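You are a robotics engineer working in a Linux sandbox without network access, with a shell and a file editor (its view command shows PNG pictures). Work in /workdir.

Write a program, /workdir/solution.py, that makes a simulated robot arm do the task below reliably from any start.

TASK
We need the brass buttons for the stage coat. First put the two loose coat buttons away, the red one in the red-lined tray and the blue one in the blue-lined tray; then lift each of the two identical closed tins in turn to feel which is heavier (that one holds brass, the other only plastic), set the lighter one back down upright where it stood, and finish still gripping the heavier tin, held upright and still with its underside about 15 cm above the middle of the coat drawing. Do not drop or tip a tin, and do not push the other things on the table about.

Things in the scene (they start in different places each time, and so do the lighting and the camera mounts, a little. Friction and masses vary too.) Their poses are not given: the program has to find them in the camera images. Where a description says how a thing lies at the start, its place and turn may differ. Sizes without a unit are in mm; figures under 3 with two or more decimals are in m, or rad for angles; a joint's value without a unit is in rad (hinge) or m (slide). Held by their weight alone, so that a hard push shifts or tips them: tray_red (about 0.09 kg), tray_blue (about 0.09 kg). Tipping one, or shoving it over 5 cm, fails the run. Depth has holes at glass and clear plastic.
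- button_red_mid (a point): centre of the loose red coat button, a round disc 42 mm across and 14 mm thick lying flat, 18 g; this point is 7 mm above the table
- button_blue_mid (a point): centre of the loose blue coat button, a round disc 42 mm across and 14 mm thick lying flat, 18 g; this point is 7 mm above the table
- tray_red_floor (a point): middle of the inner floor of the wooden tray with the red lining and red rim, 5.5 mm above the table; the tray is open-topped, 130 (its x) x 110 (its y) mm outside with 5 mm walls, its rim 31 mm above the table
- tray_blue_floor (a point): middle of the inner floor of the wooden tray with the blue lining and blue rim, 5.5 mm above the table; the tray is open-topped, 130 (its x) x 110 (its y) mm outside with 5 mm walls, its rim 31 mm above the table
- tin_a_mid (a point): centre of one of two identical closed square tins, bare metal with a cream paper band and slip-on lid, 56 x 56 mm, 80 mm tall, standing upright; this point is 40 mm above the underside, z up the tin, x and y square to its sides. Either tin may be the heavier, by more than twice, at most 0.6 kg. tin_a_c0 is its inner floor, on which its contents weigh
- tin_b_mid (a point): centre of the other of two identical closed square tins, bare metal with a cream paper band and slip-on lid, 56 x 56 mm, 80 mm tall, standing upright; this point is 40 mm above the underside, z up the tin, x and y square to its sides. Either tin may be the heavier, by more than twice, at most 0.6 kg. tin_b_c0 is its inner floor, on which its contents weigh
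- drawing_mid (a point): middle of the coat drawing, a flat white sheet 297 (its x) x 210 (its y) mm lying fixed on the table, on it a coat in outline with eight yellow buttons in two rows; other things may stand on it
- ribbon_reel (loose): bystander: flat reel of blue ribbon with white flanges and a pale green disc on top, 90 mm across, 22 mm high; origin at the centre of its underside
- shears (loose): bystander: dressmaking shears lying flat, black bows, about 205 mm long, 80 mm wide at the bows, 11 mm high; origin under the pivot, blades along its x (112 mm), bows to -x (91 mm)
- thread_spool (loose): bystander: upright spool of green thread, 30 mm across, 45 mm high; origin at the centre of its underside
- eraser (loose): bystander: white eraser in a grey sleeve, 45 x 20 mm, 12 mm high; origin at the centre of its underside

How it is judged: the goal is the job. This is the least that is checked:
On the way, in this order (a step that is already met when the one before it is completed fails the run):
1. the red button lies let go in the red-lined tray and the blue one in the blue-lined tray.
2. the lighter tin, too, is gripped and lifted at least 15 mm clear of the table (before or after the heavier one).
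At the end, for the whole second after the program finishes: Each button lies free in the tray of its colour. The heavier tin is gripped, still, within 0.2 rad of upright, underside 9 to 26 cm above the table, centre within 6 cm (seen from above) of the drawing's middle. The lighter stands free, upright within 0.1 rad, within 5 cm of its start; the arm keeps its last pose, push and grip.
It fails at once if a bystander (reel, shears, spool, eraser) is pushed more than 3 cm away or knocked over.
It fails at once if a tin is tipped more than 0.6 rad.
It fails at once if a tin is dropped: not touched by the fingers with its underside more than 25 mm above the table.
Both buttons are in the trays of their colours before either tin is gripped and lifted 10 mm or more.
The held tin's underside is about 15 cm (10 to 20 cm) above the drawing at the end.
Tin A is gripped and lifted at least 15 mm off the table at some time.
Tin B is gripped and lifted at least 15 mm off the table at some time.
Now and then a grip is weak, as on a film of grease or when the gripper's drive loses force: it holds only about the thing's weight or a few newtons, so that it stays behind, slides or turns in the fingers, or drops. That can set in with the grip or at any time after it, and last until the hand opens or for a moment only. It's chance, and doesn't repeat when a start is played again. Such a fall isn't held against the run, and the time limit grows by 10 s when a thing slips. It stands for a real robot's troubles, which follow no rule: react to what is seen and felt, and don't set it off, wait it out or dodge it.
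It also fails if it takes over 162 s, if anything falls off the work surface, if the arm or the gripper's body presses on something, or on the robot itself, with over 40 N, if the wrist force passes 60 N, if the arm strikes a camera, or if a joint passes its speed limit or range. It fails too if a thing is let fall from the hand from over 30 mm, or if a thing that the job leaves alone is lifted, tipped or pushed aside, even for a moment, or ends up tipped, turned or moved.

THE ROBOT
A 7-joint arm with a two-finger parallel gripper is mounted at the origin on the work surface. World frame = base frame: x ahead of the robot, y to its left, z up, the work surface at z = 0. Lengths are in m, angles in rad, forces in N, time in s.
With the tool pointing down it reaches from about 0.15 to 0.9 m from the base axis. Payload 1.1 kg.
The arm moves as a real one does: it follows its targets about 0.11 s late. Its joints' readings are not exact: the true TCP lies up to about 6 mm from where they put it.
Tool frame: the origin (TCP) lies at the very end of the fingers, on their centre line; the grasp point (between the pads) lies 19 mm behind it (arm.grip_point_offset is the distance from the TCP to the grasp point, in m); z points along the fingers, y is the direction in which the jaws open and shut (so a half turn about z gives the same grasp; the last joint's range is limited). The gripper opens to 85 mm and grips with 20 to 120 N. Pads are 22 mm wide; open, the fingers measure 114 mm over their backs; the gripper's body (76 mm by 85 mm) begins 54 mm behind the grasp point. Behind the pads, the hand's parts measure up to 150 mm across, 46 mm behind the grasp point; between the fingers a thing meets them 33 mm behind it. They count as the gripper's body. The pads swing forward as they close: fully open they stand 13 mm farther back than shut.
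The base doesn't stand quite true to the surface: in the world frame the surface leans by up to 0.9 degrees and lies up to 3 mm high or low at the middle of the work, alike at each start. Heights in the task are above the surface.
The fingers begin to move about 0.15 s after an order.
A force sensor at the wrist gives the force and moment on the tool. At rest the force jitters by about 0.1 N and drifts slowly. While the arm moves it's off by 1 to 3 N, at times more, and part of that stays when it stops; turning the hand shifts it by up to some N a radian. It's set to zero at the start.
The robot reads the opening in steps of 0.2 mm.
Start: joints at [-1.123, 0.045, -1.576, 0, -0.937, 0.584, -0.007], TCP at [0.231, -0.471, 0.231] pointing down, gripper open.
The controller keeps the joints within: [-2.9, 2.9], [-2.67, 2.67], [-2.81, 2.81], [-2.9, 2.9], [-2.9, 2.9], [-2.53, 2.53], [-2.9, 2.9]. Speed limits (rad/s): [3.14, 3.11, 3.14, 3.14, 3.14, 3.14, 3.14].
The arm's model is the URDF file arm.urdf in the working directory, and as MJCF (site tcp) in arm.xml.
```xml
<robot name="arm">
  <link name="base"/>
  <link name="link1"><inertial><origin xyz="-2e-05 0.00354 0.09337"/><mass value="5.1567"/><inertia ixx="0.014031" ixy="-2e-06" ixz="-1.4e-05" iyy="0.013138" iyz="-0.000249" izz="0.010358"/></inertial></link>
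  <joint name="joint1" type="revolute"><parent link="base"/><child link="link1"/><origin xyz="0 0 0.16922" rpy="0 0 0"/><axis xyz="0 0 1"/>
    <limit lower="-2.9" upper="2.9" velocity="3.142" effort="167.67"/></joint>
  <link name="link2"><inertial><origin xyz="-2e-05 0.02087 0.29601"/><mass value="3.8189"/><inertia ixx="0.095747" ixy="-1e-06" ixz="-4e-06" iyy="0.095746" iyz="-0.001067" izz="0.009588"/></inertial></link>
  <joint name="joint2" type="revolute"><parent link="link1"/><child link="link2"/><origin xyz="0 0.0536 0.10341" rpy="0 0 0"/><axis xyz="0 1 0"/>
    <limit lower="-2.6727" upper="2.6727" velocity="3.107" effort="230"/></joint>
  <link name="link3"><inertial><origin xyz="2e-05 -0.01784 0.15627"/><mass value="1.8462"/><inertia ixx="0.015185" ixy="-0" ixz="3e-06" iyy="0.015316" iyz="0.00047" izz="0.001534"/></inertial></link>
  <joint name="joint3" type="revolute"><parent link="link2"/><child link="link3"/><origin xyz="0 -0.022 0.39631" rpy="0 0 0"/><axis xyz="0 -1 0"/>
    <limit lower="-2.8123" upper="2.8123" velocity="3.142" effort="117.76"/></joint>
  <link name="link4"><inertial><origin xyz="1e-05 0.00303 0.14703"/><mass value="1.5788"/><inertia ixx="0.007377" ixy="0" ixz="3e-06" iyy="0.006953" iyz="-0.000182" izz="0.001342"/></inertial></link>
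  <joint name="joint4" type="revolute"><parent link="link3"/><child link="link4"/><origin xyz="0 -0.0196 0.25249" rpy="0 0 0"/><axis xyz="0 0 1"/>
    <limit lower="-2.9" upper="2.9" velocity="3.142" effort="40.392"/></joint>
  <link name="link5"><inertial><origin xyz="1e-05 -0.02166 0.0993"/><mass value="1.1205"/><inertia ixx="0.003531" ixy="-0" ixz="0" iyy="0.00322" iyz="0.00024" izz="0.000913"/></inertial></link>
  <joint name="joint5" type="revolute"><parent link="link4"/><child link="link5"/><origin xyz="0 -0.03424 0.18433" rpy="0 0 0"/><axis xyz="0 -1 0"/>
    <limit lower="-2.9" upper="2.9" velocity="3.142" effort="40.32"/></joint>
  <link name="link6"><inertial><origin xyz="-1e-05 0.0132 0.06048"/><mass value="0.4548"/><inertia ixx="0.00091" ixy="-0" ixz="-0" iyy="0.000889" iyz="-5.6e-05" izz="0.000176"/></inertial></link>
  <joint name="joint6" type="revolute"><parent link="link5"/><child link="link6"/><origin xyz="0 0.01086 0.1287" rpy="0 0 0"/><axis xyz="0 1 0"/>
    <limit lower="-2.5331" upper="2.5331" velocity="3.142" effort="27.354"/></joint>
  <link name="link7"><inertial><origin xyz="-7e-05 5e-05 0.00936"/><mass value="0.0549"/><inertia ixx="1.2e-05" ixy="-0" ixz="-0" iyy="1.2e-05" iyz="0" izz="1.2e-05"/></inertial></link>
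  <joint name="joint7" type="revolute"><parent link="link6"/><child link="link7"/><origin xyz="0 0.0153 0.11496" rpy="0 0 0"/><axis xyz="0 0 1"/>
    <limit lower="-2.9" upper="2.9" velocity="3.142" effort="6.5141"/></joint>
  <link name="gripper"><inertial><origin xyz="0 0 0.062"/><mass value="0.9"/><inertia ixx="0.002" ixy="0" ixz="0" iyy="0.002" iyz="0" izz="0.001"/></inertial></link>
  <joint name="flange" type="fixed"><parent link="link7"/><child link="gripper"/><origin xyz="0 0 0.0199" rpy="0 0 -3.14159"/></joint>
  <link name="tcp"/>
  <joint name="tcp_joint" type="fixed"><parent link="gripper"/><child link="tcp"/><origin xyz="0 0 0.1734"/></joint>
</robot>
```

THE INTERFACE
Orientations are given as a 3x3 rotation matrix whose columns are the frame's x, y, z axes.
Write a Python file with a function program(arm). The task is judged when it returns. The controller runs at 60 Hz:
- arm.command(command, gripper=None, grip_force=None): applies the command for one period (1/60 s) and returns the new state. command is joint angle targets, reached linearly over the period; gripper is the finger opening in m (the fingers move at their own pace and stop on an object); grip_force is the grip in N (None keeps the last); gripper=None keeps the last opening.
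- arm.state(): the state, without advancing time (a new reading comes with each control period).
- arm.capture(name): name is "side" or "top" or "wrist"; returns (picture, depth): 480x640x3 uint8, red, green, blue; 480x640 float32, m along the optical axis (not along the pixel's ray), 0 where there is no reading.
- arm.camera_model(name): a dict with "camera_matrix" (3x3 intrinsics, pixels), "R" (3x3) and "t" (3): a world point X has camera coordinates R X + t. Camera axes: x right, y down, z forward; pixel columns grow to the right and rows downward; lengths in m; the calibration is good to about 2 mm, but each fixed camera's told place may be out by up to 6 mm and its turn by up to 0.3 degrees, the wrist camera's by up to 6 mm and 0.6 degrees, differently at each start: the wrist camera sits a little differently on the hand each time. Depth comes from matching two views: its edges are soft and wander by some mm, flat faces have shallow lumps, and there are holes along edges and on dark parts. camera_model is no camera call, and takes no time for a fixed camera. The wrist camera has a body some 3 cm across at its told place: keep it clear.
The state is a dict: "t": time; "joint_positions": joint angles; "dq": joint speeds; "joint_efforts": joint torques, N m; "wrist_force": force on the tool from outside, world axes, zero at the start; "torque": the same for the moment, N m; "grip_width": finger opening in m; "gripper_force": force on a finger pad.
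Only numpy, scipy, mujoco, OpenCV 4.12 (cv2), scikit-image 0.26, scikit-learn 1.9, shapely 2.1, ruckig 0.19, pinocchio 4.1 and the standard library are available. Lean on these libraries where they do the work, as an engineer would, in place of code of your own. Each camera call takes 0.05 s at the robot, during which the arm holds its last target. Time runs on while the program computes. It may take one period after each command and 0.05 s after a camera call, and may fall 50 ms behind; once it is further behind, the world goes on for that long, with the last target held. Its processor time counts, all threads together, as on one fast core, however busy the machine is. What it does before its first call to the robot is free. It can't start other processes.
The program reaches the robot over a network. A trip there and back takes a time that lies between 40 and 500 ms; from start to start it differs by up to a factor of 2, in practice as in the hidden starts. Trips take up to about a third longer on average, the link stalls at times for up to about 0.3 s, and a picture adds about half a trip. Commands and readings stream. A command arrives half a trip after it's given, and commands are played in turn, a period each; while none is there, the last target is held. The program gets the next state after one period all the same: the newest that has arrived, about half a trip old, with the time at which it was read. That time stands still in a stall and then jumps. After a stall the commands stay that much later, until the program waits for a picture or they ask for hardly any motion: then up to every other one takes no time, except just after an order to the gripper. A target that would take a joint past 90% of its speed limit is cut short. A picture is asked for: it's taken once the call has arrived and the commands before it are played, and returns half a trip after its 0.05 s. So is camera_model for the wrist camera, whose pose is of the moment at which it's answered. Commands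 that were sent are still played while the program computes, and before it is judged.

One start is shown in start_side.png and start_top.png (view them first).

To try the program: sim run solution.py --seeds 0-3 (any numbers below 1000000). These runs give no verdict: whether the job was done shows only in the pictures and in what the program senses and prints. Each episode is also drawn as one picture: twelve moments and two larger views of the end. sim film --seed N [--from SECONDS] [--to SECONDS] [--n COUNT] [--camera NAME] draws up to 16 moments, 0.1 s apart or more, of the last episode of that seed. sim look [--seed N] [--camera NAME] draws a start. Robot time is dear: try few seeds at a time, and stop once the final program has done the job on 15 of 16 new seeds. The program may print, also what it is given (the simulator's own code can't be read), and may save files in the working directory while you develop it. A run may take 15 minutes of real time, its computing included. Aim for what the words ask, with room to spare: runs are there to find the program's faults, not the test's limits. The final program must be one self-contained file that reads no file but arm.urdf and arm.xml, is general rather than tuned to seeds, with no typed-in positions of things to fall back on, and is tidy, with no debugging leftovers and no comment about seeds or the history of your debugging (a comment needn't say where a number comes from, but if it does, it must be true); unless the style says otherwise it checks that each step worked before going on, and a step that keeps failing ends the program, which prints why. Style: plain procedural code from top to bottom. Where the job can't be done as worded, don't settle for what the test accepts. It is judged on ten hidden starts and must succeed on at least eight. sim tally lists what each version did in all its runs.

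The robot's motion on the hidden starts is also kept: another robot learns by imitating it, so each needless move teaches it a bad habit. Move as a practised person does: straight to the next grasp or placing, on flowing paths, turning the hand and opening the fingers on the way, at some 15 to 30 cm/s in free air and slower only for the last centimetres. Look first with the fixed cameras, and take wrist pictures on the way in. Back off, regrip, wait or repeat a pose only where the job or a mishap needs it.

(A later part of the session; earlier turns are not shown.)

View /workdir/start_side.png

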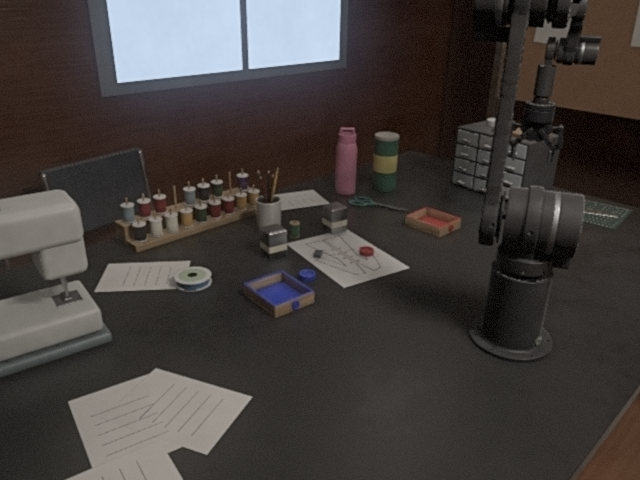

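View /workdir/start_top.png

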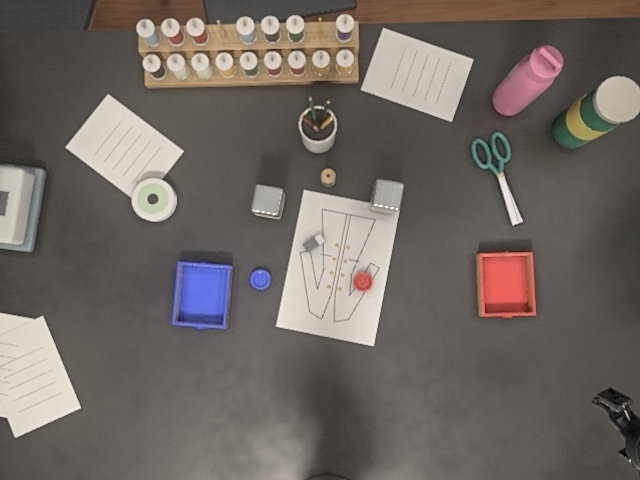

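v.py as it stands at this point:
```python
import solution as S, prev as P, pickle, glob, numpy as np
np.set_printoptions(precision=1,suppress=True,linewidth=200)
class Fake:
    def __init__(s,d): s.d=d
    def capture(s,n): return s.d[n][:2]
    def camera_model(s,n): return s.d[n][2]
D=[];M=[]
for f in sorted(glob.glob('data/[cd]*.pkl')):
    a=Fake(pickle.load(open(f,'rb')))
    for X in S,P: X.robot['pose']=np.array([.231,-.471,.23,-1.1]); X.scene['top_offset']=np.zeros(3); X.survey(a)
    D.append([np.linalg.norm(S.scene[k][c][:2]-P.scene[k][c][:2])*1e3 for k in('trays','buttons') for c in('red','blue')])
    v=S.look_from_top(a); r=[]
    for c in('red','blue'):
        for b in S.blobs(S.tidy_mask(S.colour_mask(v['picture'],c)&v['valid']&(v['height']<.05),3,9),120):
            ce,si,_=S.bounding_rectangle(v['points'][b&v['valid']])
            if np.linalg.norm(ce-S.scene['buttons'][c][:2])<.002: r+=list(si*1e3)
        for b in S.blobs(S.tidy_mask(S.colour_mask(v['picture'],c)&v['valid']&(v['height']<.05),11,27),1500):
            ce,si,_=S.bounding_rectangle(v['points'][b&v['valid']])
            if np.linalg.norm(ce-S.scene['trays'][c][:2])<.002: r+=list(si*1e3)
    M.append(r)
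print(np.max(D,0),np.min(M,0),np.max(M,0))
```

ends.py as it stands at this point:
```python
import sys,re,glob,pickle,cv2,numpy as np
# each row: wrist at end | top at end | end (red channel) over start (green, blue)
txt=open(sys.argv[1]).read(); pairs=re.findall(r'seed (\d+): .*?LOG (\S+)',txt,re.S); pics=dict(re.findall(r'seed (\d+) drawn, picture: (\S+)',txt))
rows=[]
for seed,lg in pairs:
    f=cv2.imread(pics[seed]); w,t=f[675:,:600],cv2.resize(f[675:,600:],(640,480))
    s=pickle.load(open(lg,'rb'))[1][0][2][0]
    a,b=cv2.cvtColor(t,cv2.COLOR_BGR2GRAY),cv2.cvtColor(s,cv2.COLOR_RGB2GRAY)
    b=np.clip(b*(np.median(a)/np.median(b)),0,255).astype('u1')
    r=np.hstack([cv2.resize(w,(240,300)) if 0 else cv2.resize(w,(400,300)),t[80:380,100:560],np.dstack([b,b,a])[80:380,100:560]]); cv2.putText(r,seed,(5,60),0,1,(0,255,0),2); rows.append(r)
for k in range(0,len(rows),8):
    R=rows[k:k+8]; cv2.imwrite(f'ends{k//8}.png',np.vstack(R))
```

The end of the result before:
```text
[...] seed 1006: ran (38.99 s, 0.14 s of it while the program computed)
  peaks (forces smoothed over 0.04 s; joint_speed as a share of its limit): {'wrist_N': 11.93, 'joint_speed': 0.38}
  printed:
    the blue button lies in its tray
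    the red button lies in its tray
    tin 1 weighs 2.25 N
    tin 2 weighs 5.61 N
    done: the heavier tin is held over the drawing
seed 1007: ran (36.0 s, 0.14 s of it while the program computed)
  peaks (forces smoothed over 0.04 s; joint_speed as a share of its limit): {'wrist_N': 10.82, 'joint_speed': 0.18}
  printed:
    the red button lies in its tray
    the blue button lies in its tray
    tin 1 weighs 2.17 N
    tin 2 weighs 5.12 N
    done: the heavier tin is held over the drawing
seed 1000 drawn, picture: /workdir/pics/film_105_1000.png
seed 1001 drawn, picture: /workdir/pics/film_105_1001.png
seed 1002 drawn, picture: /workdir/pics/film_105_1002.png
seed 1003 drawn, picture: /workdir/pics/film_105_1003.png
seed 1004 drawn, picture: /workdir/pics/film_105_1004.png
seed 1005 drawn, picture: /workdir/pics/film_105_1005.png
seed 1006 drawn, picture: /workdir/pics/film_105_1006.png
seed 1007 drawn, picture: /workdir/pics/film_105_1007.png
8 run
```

```bash
cd /workdir; sim run solution.py --seeds 1008-1015 | tee r2.txt; cat > e2.py <<'E'
import re,cv2,numpy as np
for k in (1,2):
    R=[]
    for seed,p in re.findall(r'seed (\d+) drawn, picture: (\S+)',open(f'r{k}.txt').read()):
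        f=cv2.imread(p); r=np.hstack([cv2.resize(f[675:,:600],(450,338)),f[675+50:675+388,660:1160]]); cv2.putText(r,seed,(5,60),0,1,(0,255,0),2); R.append(r)
    cv2.imwrite(f'ends{k}.png',np.vstack([np.hstack(R[i:i+2]) for i in range(0,8,2)]))
E
python e2.py; sim film --seed 1005 --from 12 --to 28 --n 16 --camera wrist
```

View /workdir/ends1.png

View /workdir/ends2.png

```text
seed 1008: ran (36.73 s, 0.14 s of it while the program computed)
  peaks (forces smoothed over 0.04 s; joint_speed as a share of its limit): {'wrist_N': 19.82, 'joint_speed': 0.24}
  printed:
    the blue button lies in its tray
    the red button lies in its tray
    tin 1 weighs 2.05 N
    tin 2 weighs 5.20 N
    done: the heavier tin is held over the drawing
seed 1009: ran (45.22 s, 0.16 s of it while the program computed)
  peaks (forces smoothed over 0.04 s; joint_speed as a share of its limit): {'wrist_N': 11.77, 'joint_speed': 0.3}
  printed:
    the red button lies in its tray
    the blue button lies in its tray
    tin 1 weighs 4.61 N
    tin 2 weighs 1.81 N
    the tin is slipping
    the tin slipped out
    done: the heavier tin is held over the drawing
seed 1010: ran (39.74 s, 0.14 s of it while the program computed)
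  peaks (forces smoothed over 0.04 s; joint_speed as a share of its limit): {'wrist_N': 14.93, 'joint_speed': 0.28}
  printed:
    the blue button lies in its tray
    the red button lies in its tray
    tin 1 weighs 1.83 N
    tin 2 weighs 5.36 N
    done: the heavier tin is held over the drawing
seed 1011: ran (40.02 s, 0.14 s of it while the program computed)
  peaks (forces smoothed over 0.04 s; joint_speed as a share of its limit): {'wrist_N': 12.11, 'joint_speed': 0.21}
  printed:
    the red button lies in its tray
    the blue button lies in its tray
    tin 1 weighs 5.34 N
    tin 2 weighs 1.83 N
    done: the heavier tin is held over the drawing
seed 1012: ran (43.84 s, 0.15 s of it while the program computed)
  peaks (forces smoothed over 0.04 s; joint_speed as a share of its limit): {'wrist_N': 12.52, 'joint_speed': 0.26}
  printed:
    the red button lies in its tray
    the blue button lies in its tray
    tin 1 weighs 5.13 N
    tin 2 weighs 1.96 N
    done: the heavier tin is held over the drawing
seed 1013: ran (47.93 s, 0.12 s of it while the program computed)
  peaks (forces smoothed over 0.04 s; joint_speed as a share of its limit): {'wrist_N': 12.69, 'joint_speed': 0.22}
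  printed:
    the blue button lies in its tray
    the red button lies in its tray
    tin 1 weighs 5.13 N
    tin 2 weighs 2.07 N
    the tin is slipping
    the tin slipped out
    done: the heavier tin is held over the drawing
seed 1014: ran (38.36 s, 0.13 s of it while the program computed)
  peaks (forces smoothed over 0.04 s; joint_speed as a share of its limit): {'wrist_N': 11.83, 'joint_speed': 0.2}
  printed:
    the red button lies in its tray
    the blue button lies in its tray
    tin 1 weighs 1.68 N
    tin 2 weighs 5.08 N
    done: the heavier tin is held over the drawing
seed 1015: ran (38.43 s, 0.14 s of it while the program computed)
  peaks (forces smoothed over 0.04 s; joint_speed as a share of its limit): {'wrist_N': 11.95, 'joint_speed': 0.2}
  printed:
    the red button lies in its tray
    the blue button lies in its tray
    tin 1 weighs 1.91 N
    tin 2 weighs 5.55 N
    done: the heavier tin is held over the drawing
seed 1008 drawn, picture: /workdir/pics/film_113_1008.png
seed 1009 drawn, picture: /workdir/pics/film_113_1009.png
seed 1010 drawn, picture: /workdir/pics/film_113_1010.png
seed 1011 drawn, picture: /workdir/pics/film_113_1011.png
seed 1012 drawn, picture: /workdir/pics/film_113_1012.png
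seed 1013 drawn, picture: /workdir/pics/film_113_1013.png
seed 1014 drawn, picture: /workdir/pics/film_113_1014.png
seed 1015 drawn, picture: /workdir/pics/film_113_1015.png
8 run
picture: /workdir/pics/part_0_1005.png
```

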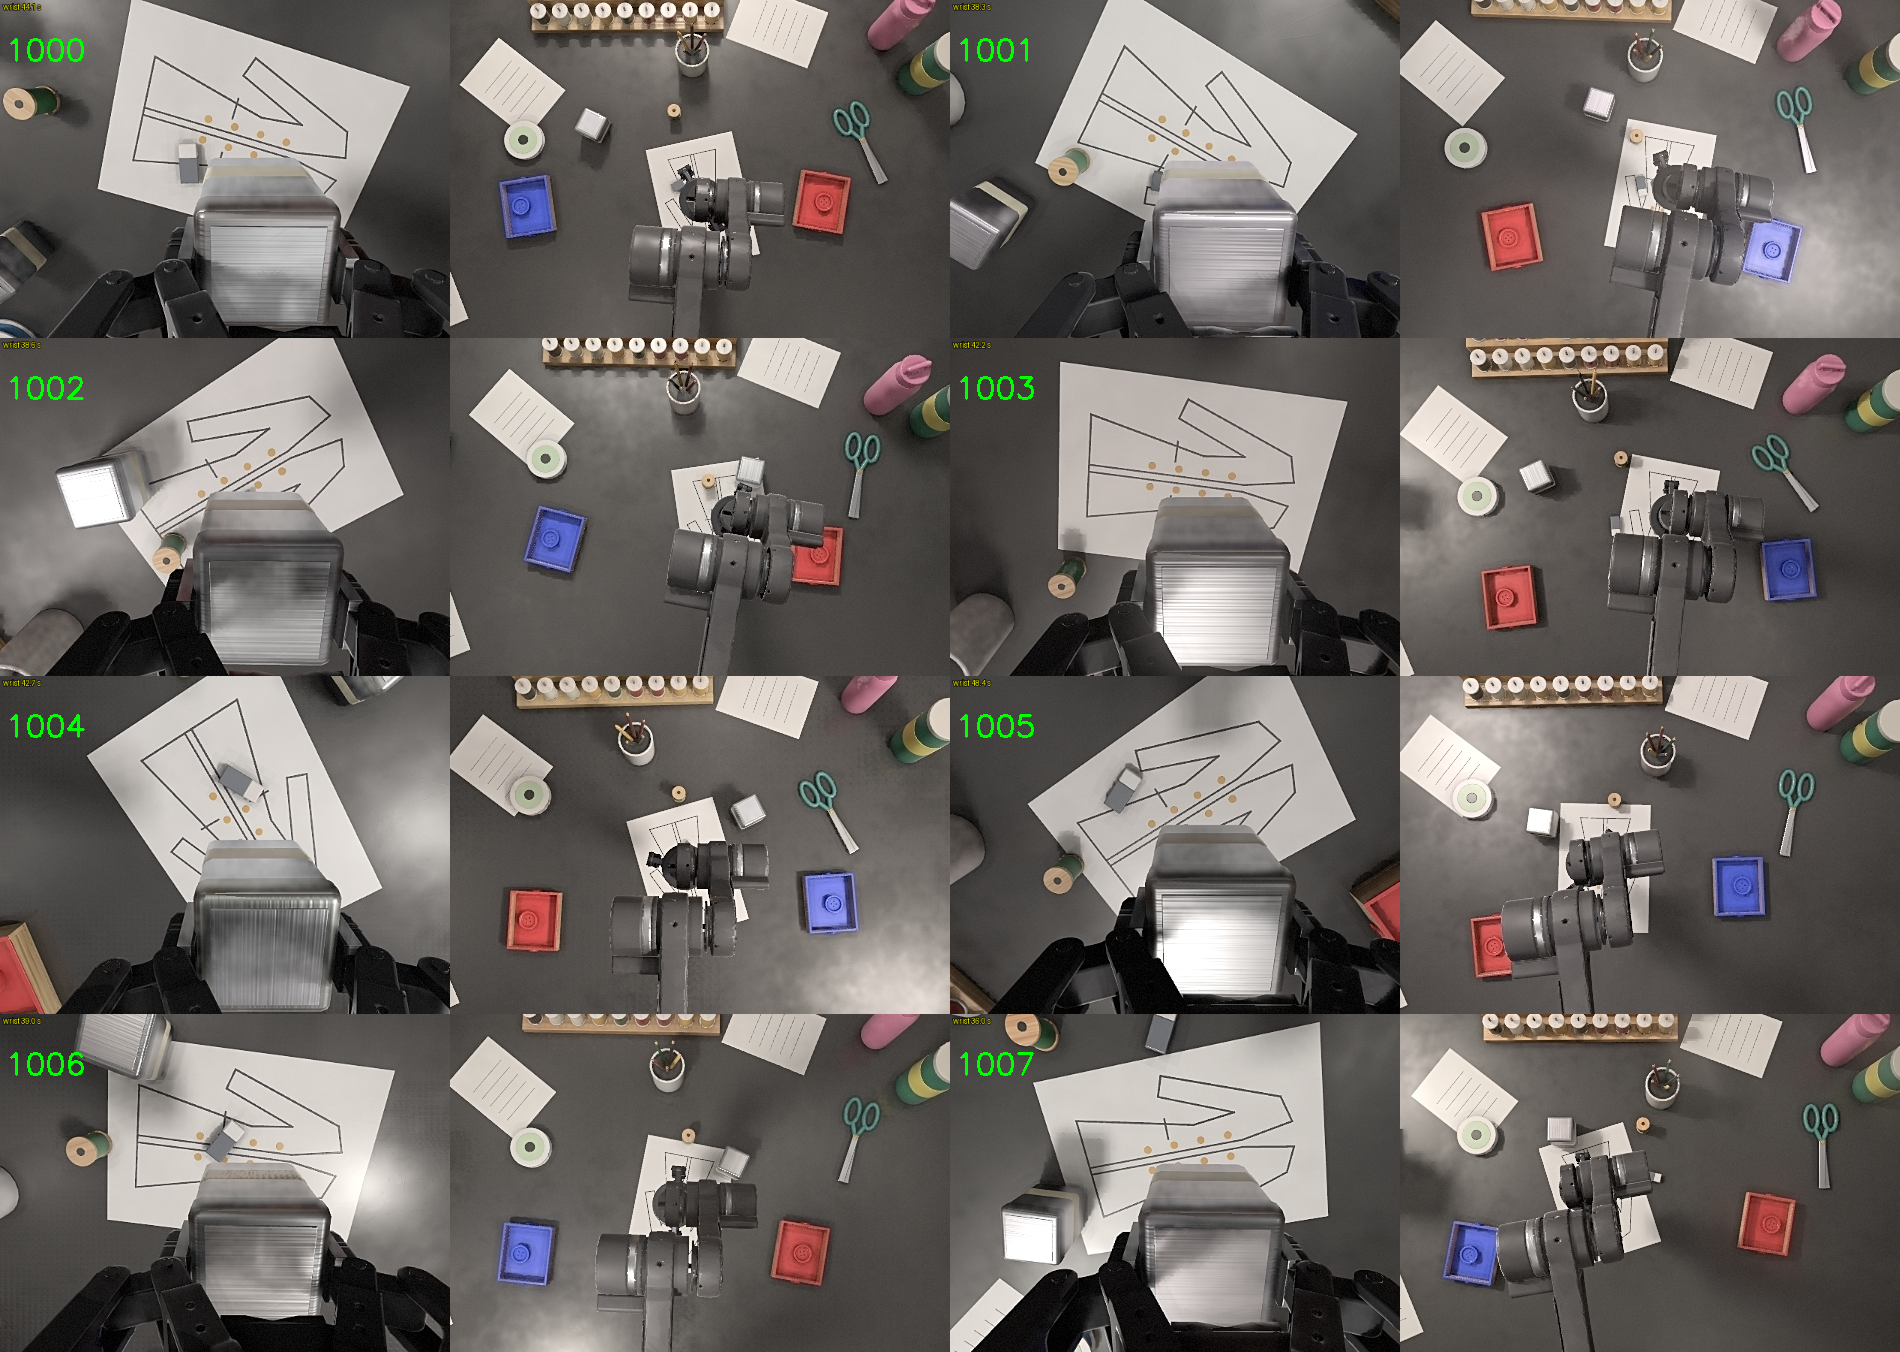

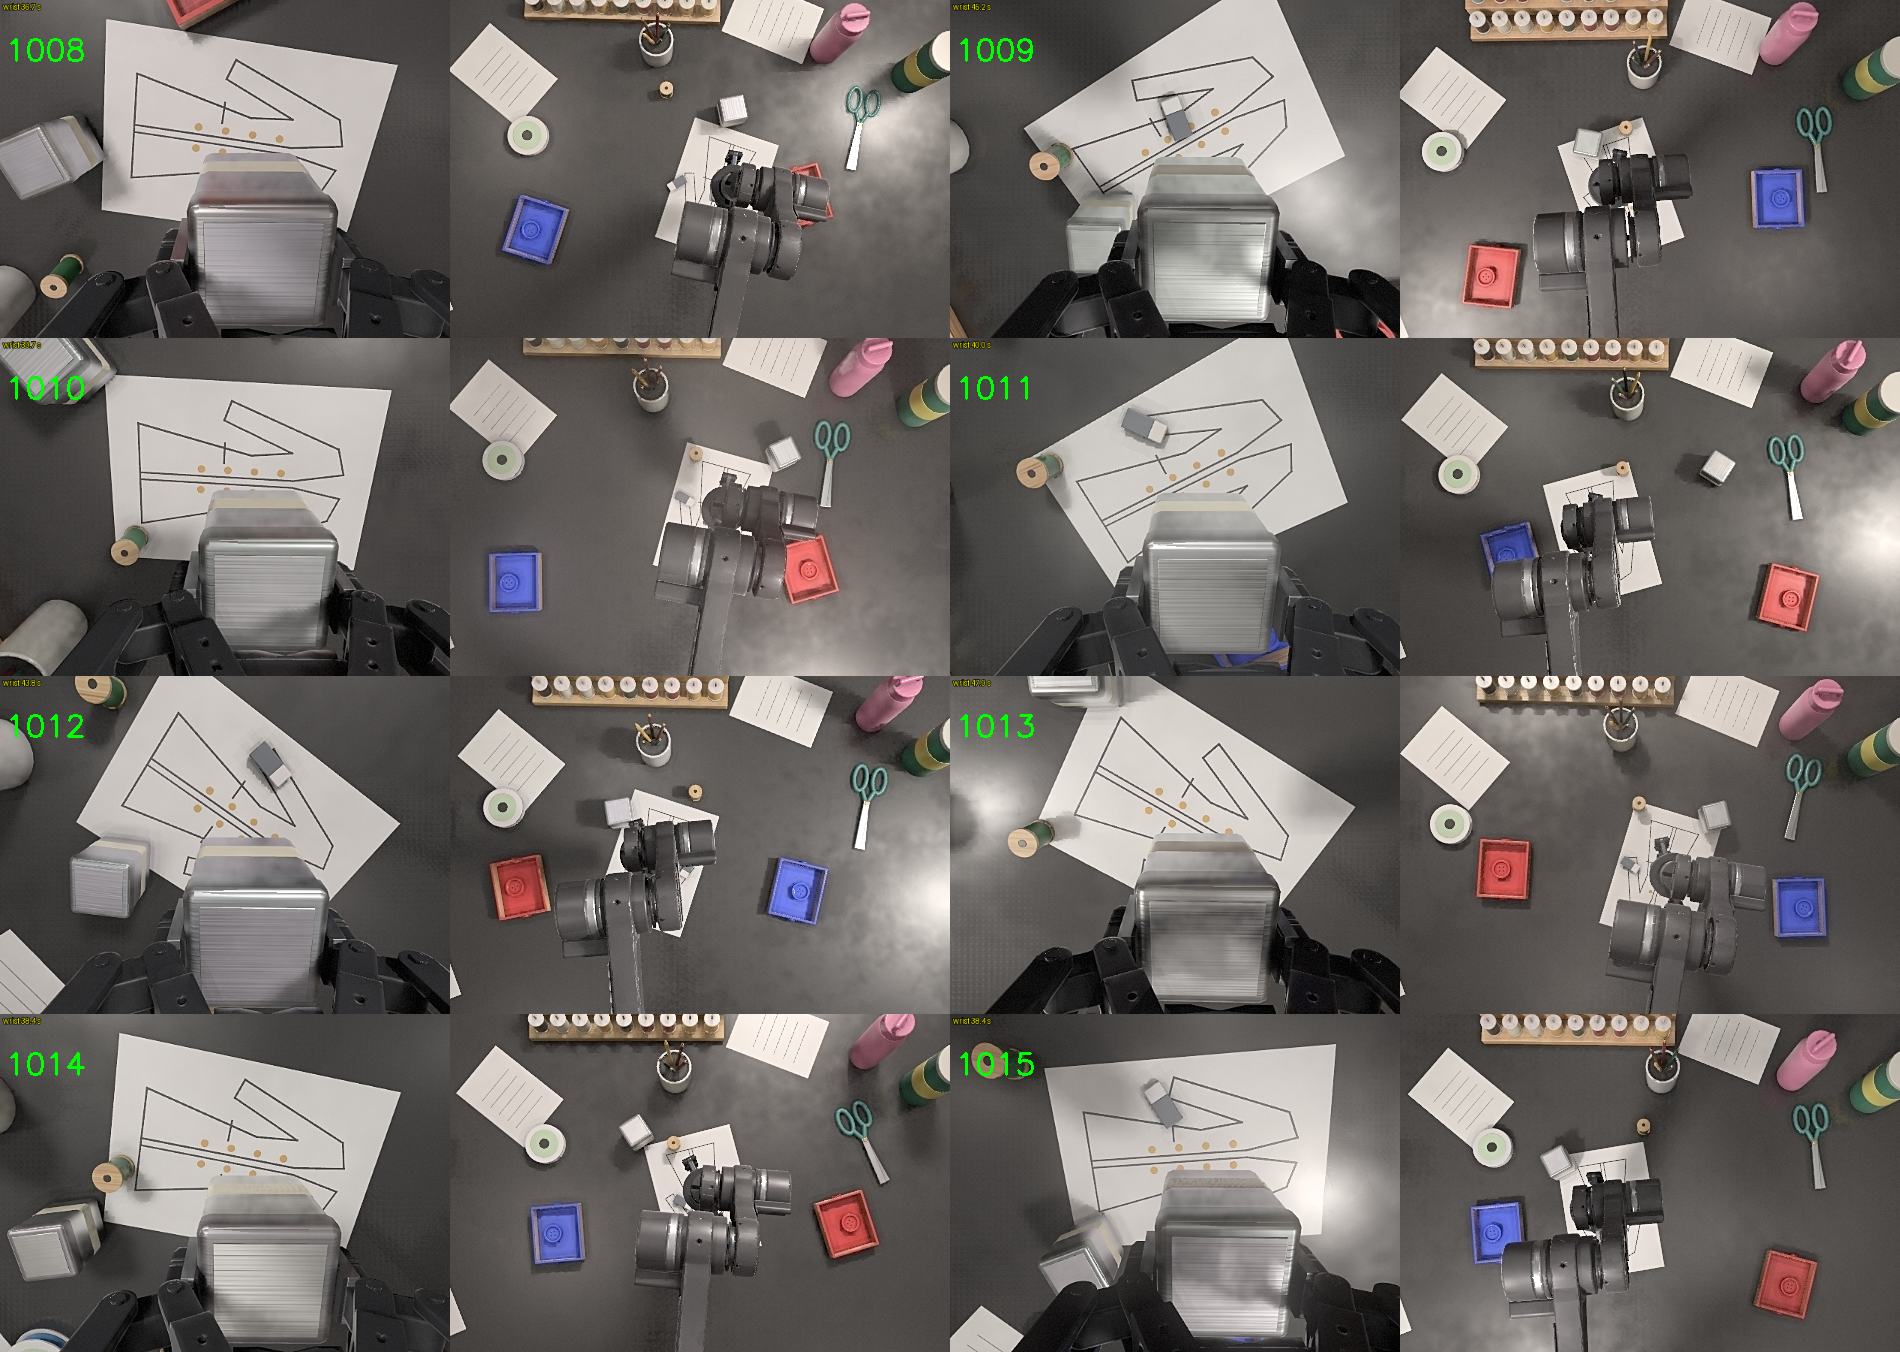

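```bash
cd /workdir; sim film --seed 1009 --from 33 --to 42 --n 16 --camera side; sim film --seed 1013 --from 35 --to 44 --n 16 --camera wrist; sim tally | tail -20; grep -n "DBG\|seed" solution.py; awk 'length>120' solution.py
```

View /workdir/pics/part_0_1005.png

```text
picture: /workdir/pics/part_1_1009.png
picture: /workdir/pics/part_2_1013.png
version 1, cap.py: 8 runs, on seeds 0-7; peak wrist force 0 N, highest fall 0 mm, largest shift of a thing to be left alone 0 mm
version 2, touch.py: 3 runs, on seeds 0-2; peak wrist force 0 N, highest fall 0 mm, largest shift of a thing to be left alone 0 mm
version 3, touch_run.py: 3 runs, on seeds 0-2; peak wrist force 60 N, highest fall 0 mm, largest shift of a thing to be left alone 0 mm
version 4, cap2.py: 64 runs, on seeds 8-31,200-239; peak wrist force 0 N, highest fall 0 mm, largest shift of a thing to be left alone 0 mm
version 5, dev.py: 3 runs, on seeds 0-2; peak wrist force 14 N, highest fall 2 mm, largest shift of a thing to be left alone 258 mm
version 6, dev.py: 6 runs, on seeds 3-8; peak wrist force 14 N, highest fall 1 mm, largest shift of a thing to be left alone 279 mm
version 7, dev.py: 8 runs, on seeds 100-107; peak wrist force 14 N, highest fall 2 mm, largest shift of a thing to be left alone 335 mm
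version 8, dev.py: 2 runs, on seeds 110-111; peak wrist force 12 N, highest fall 2 mm, largest shift of a thing to be left alone 236 mm
version 9, solution.py as it stands: 16 runs, on seeds 1000-1015; peak wrist force 20 N, highest fall 5 mm, largest shift of a thing to be left alone 351 mm
```

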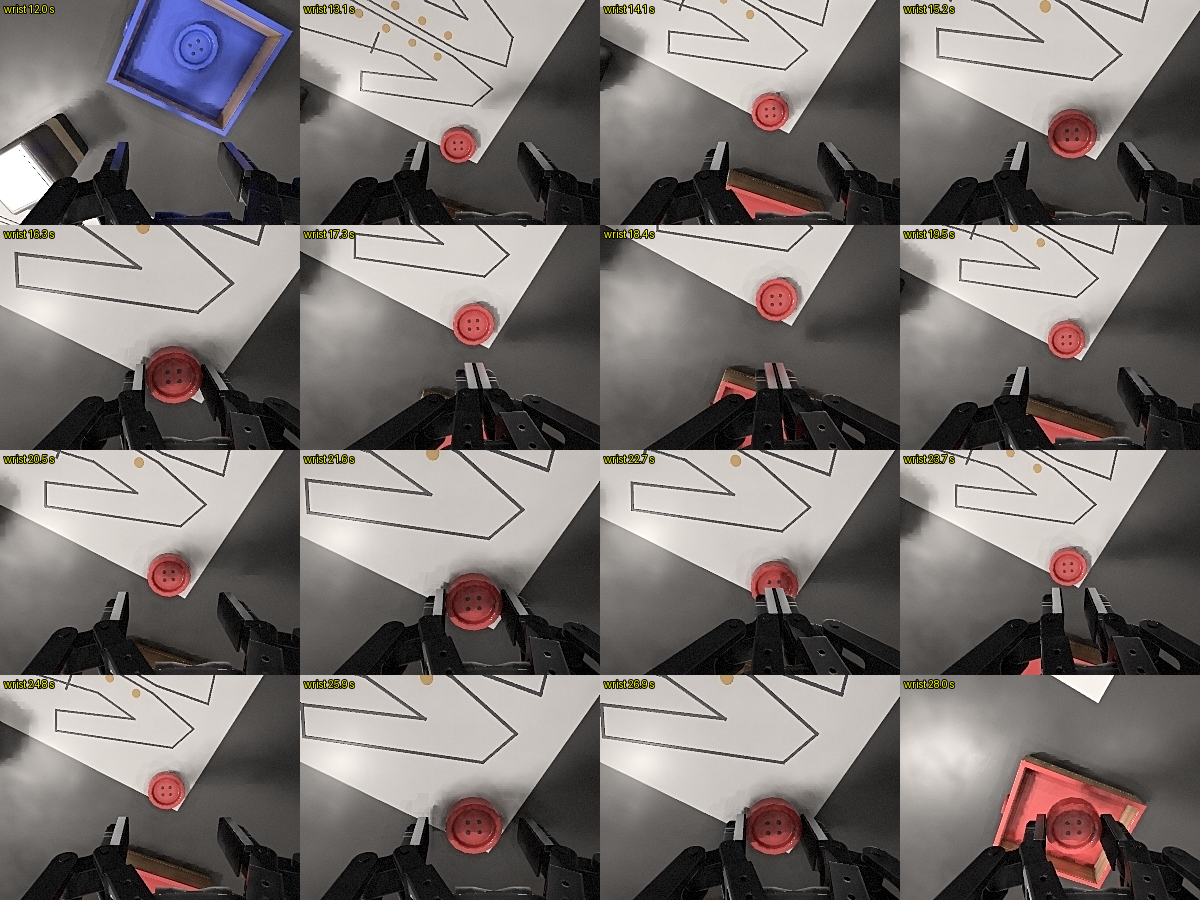

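```bash
cd /workdir; cat > v.py <<'E'
import pickle,numpy as np,solution as S
V={'v5 (258)':[5676,5675,5677],'v6 (279)':[9315,9320,9318,9321,11230,11233],'v7 (335)':[16529,16533,16532,16531,19176,19265,19306,19748],'v8 (236)':[26801,26802]}
for k,L in V.items():
    print(k)
    for n in L:
        log,caps,rb,sc,cam=pickle.load(open(f'logs/{n}.pkl','rb'))
        g=[p for p,o,s in log if o==0.0][-1]; e=log[-1][0]
        print('  ',n,'held tin travel 3D %.0f'%(1e3*np.linalg.norm(e[:3]-g[:3])),'start y %.2f'%g[1],' buttons',[round(1e3*np.linalg.norm(sc['buttons'][c][:2]-sc['trays'][c][:2])) for c in('red','blue')])
E
python v.py; sim tally --help
```

View /workdir/pics/part_1_1009.png

View /workdir/pics/part_2_1013.png

```text
v5 (258)
   5676 held tin travel 3D 258 start y 0.14  buttons [173, 155]
   5675 held tin travel 3D 192 start y 0.07  buttons [217, 150]
   5677 held tin travel 3D 242 start y 0.14  buttons [388, 499]
v6 (279)
   9315 held tin travel 3D 235 start y 0.18  buttons [501, 398]
   9320 held tin travel 3D 212 start y 0.14  buttons [436, 538]
   9318 held tin travel 3D 278 start y 0.13  buttons [483, 422]
   9321 held tin travel 3D 242 start y -0.17  buttons [377, 443]
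   11230 held tin travel 3D 180 start y -0.15  buttons [444, 427]
   11233 held tin travel 3D 256 start y -0.19  buttons [320, 282]
v7 (335)
   16529 held tin travel 3D 311 start y -0.14  buttons [222, 192]
   16533 held tin travel 3D 264 start y -0.19  buttons [232, 151]
   16532 held tin travel 3D 214 start y -0.09  buttons [446, 359]
   16531 held tin travel 3D 333 start y 0.22  buttons [403, 431]
   19176 held tin travel 3D 268 start y 0.20  buttons [214, 216]
   19265 held tin travel 3D 214 start y 0.13  buttons [510, 524]
   19306 held tin travel 3D 221 start y 0.21  buttons [268, 143]
   19748 held tin travel 3D 178 start y 0.06  buttons [301, 241]
v8 (236)
   26801 held tin travel 3D 234 start y -0.14  buttons [460, 520]
   26802 held tin travel 3D 223 start y -0.09  buttons [459, 366]
usage: sim tally [-h] [program]

positional arguments:
  program

options:
  -h, --help  show this help message and exit
```

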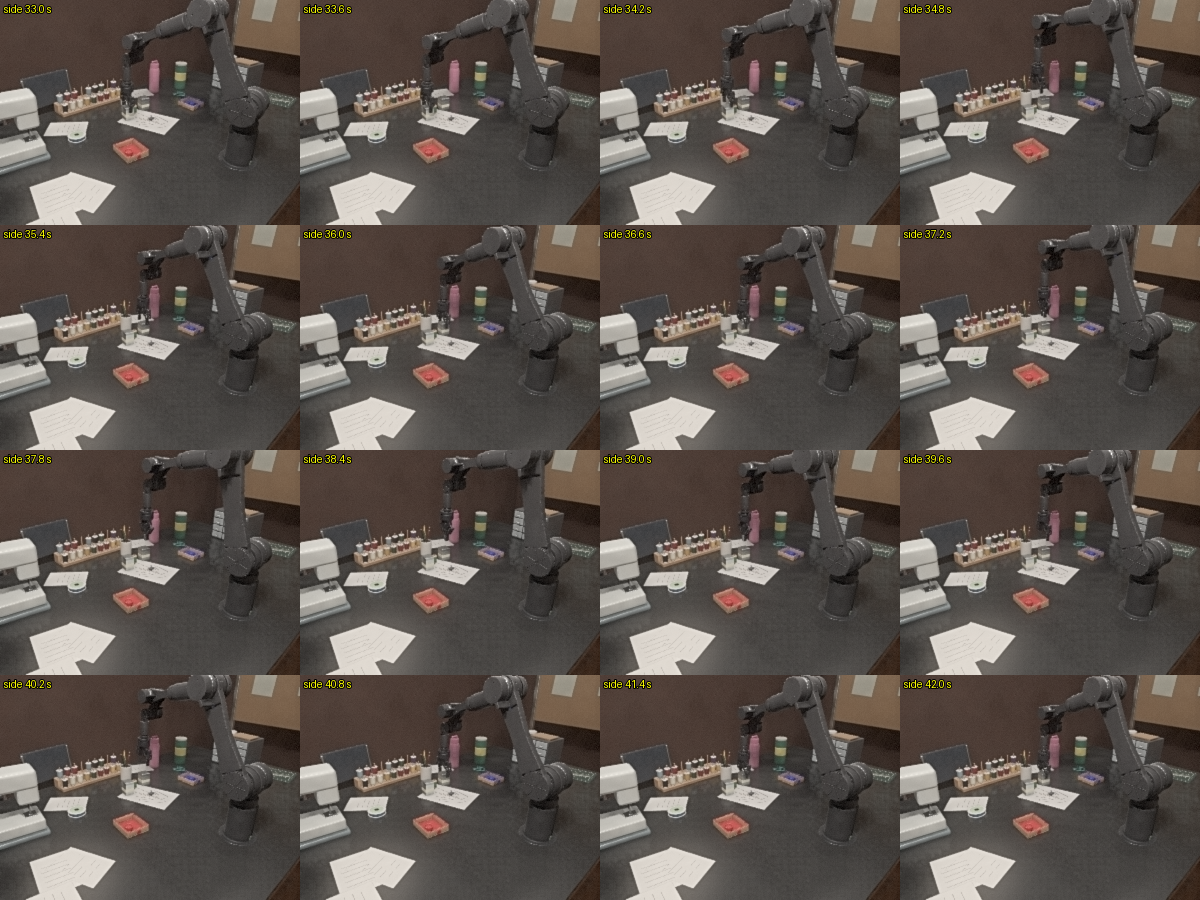

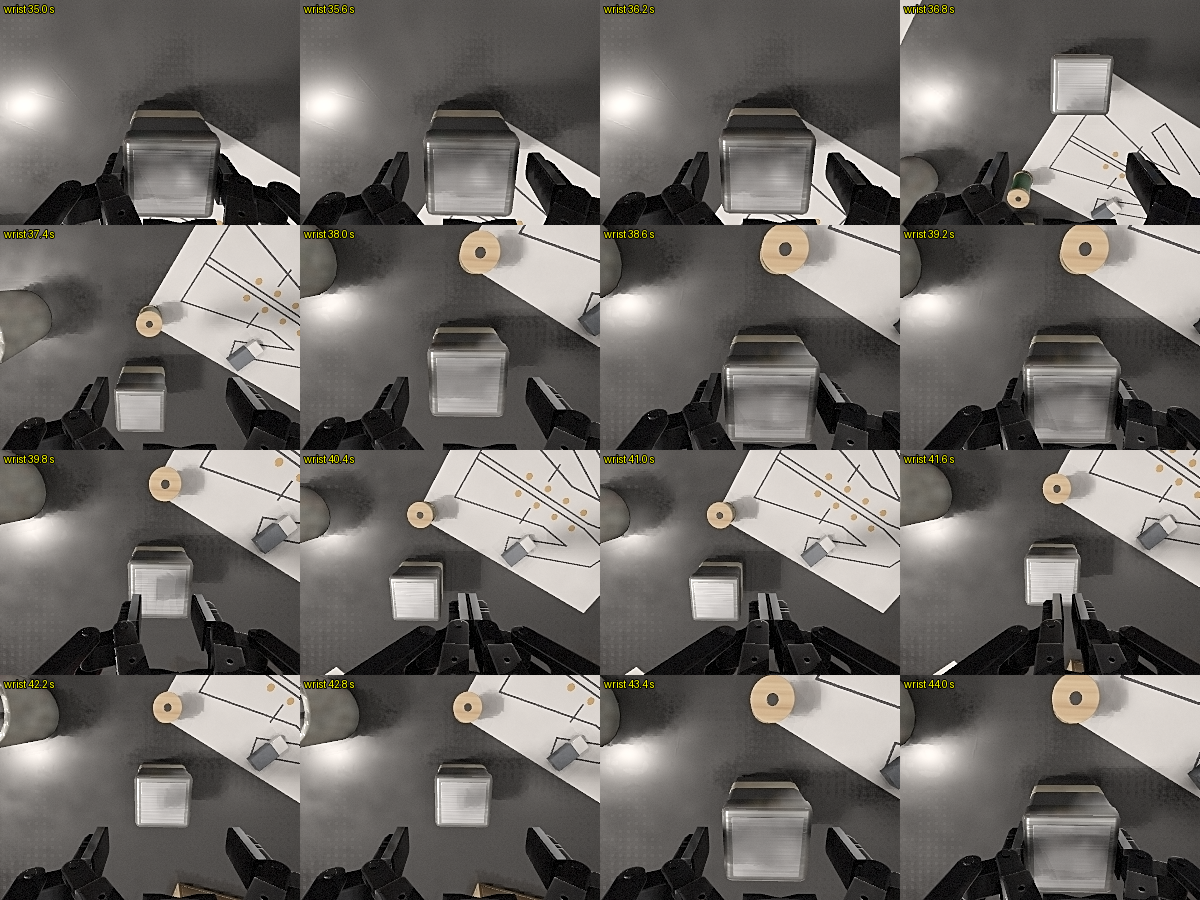

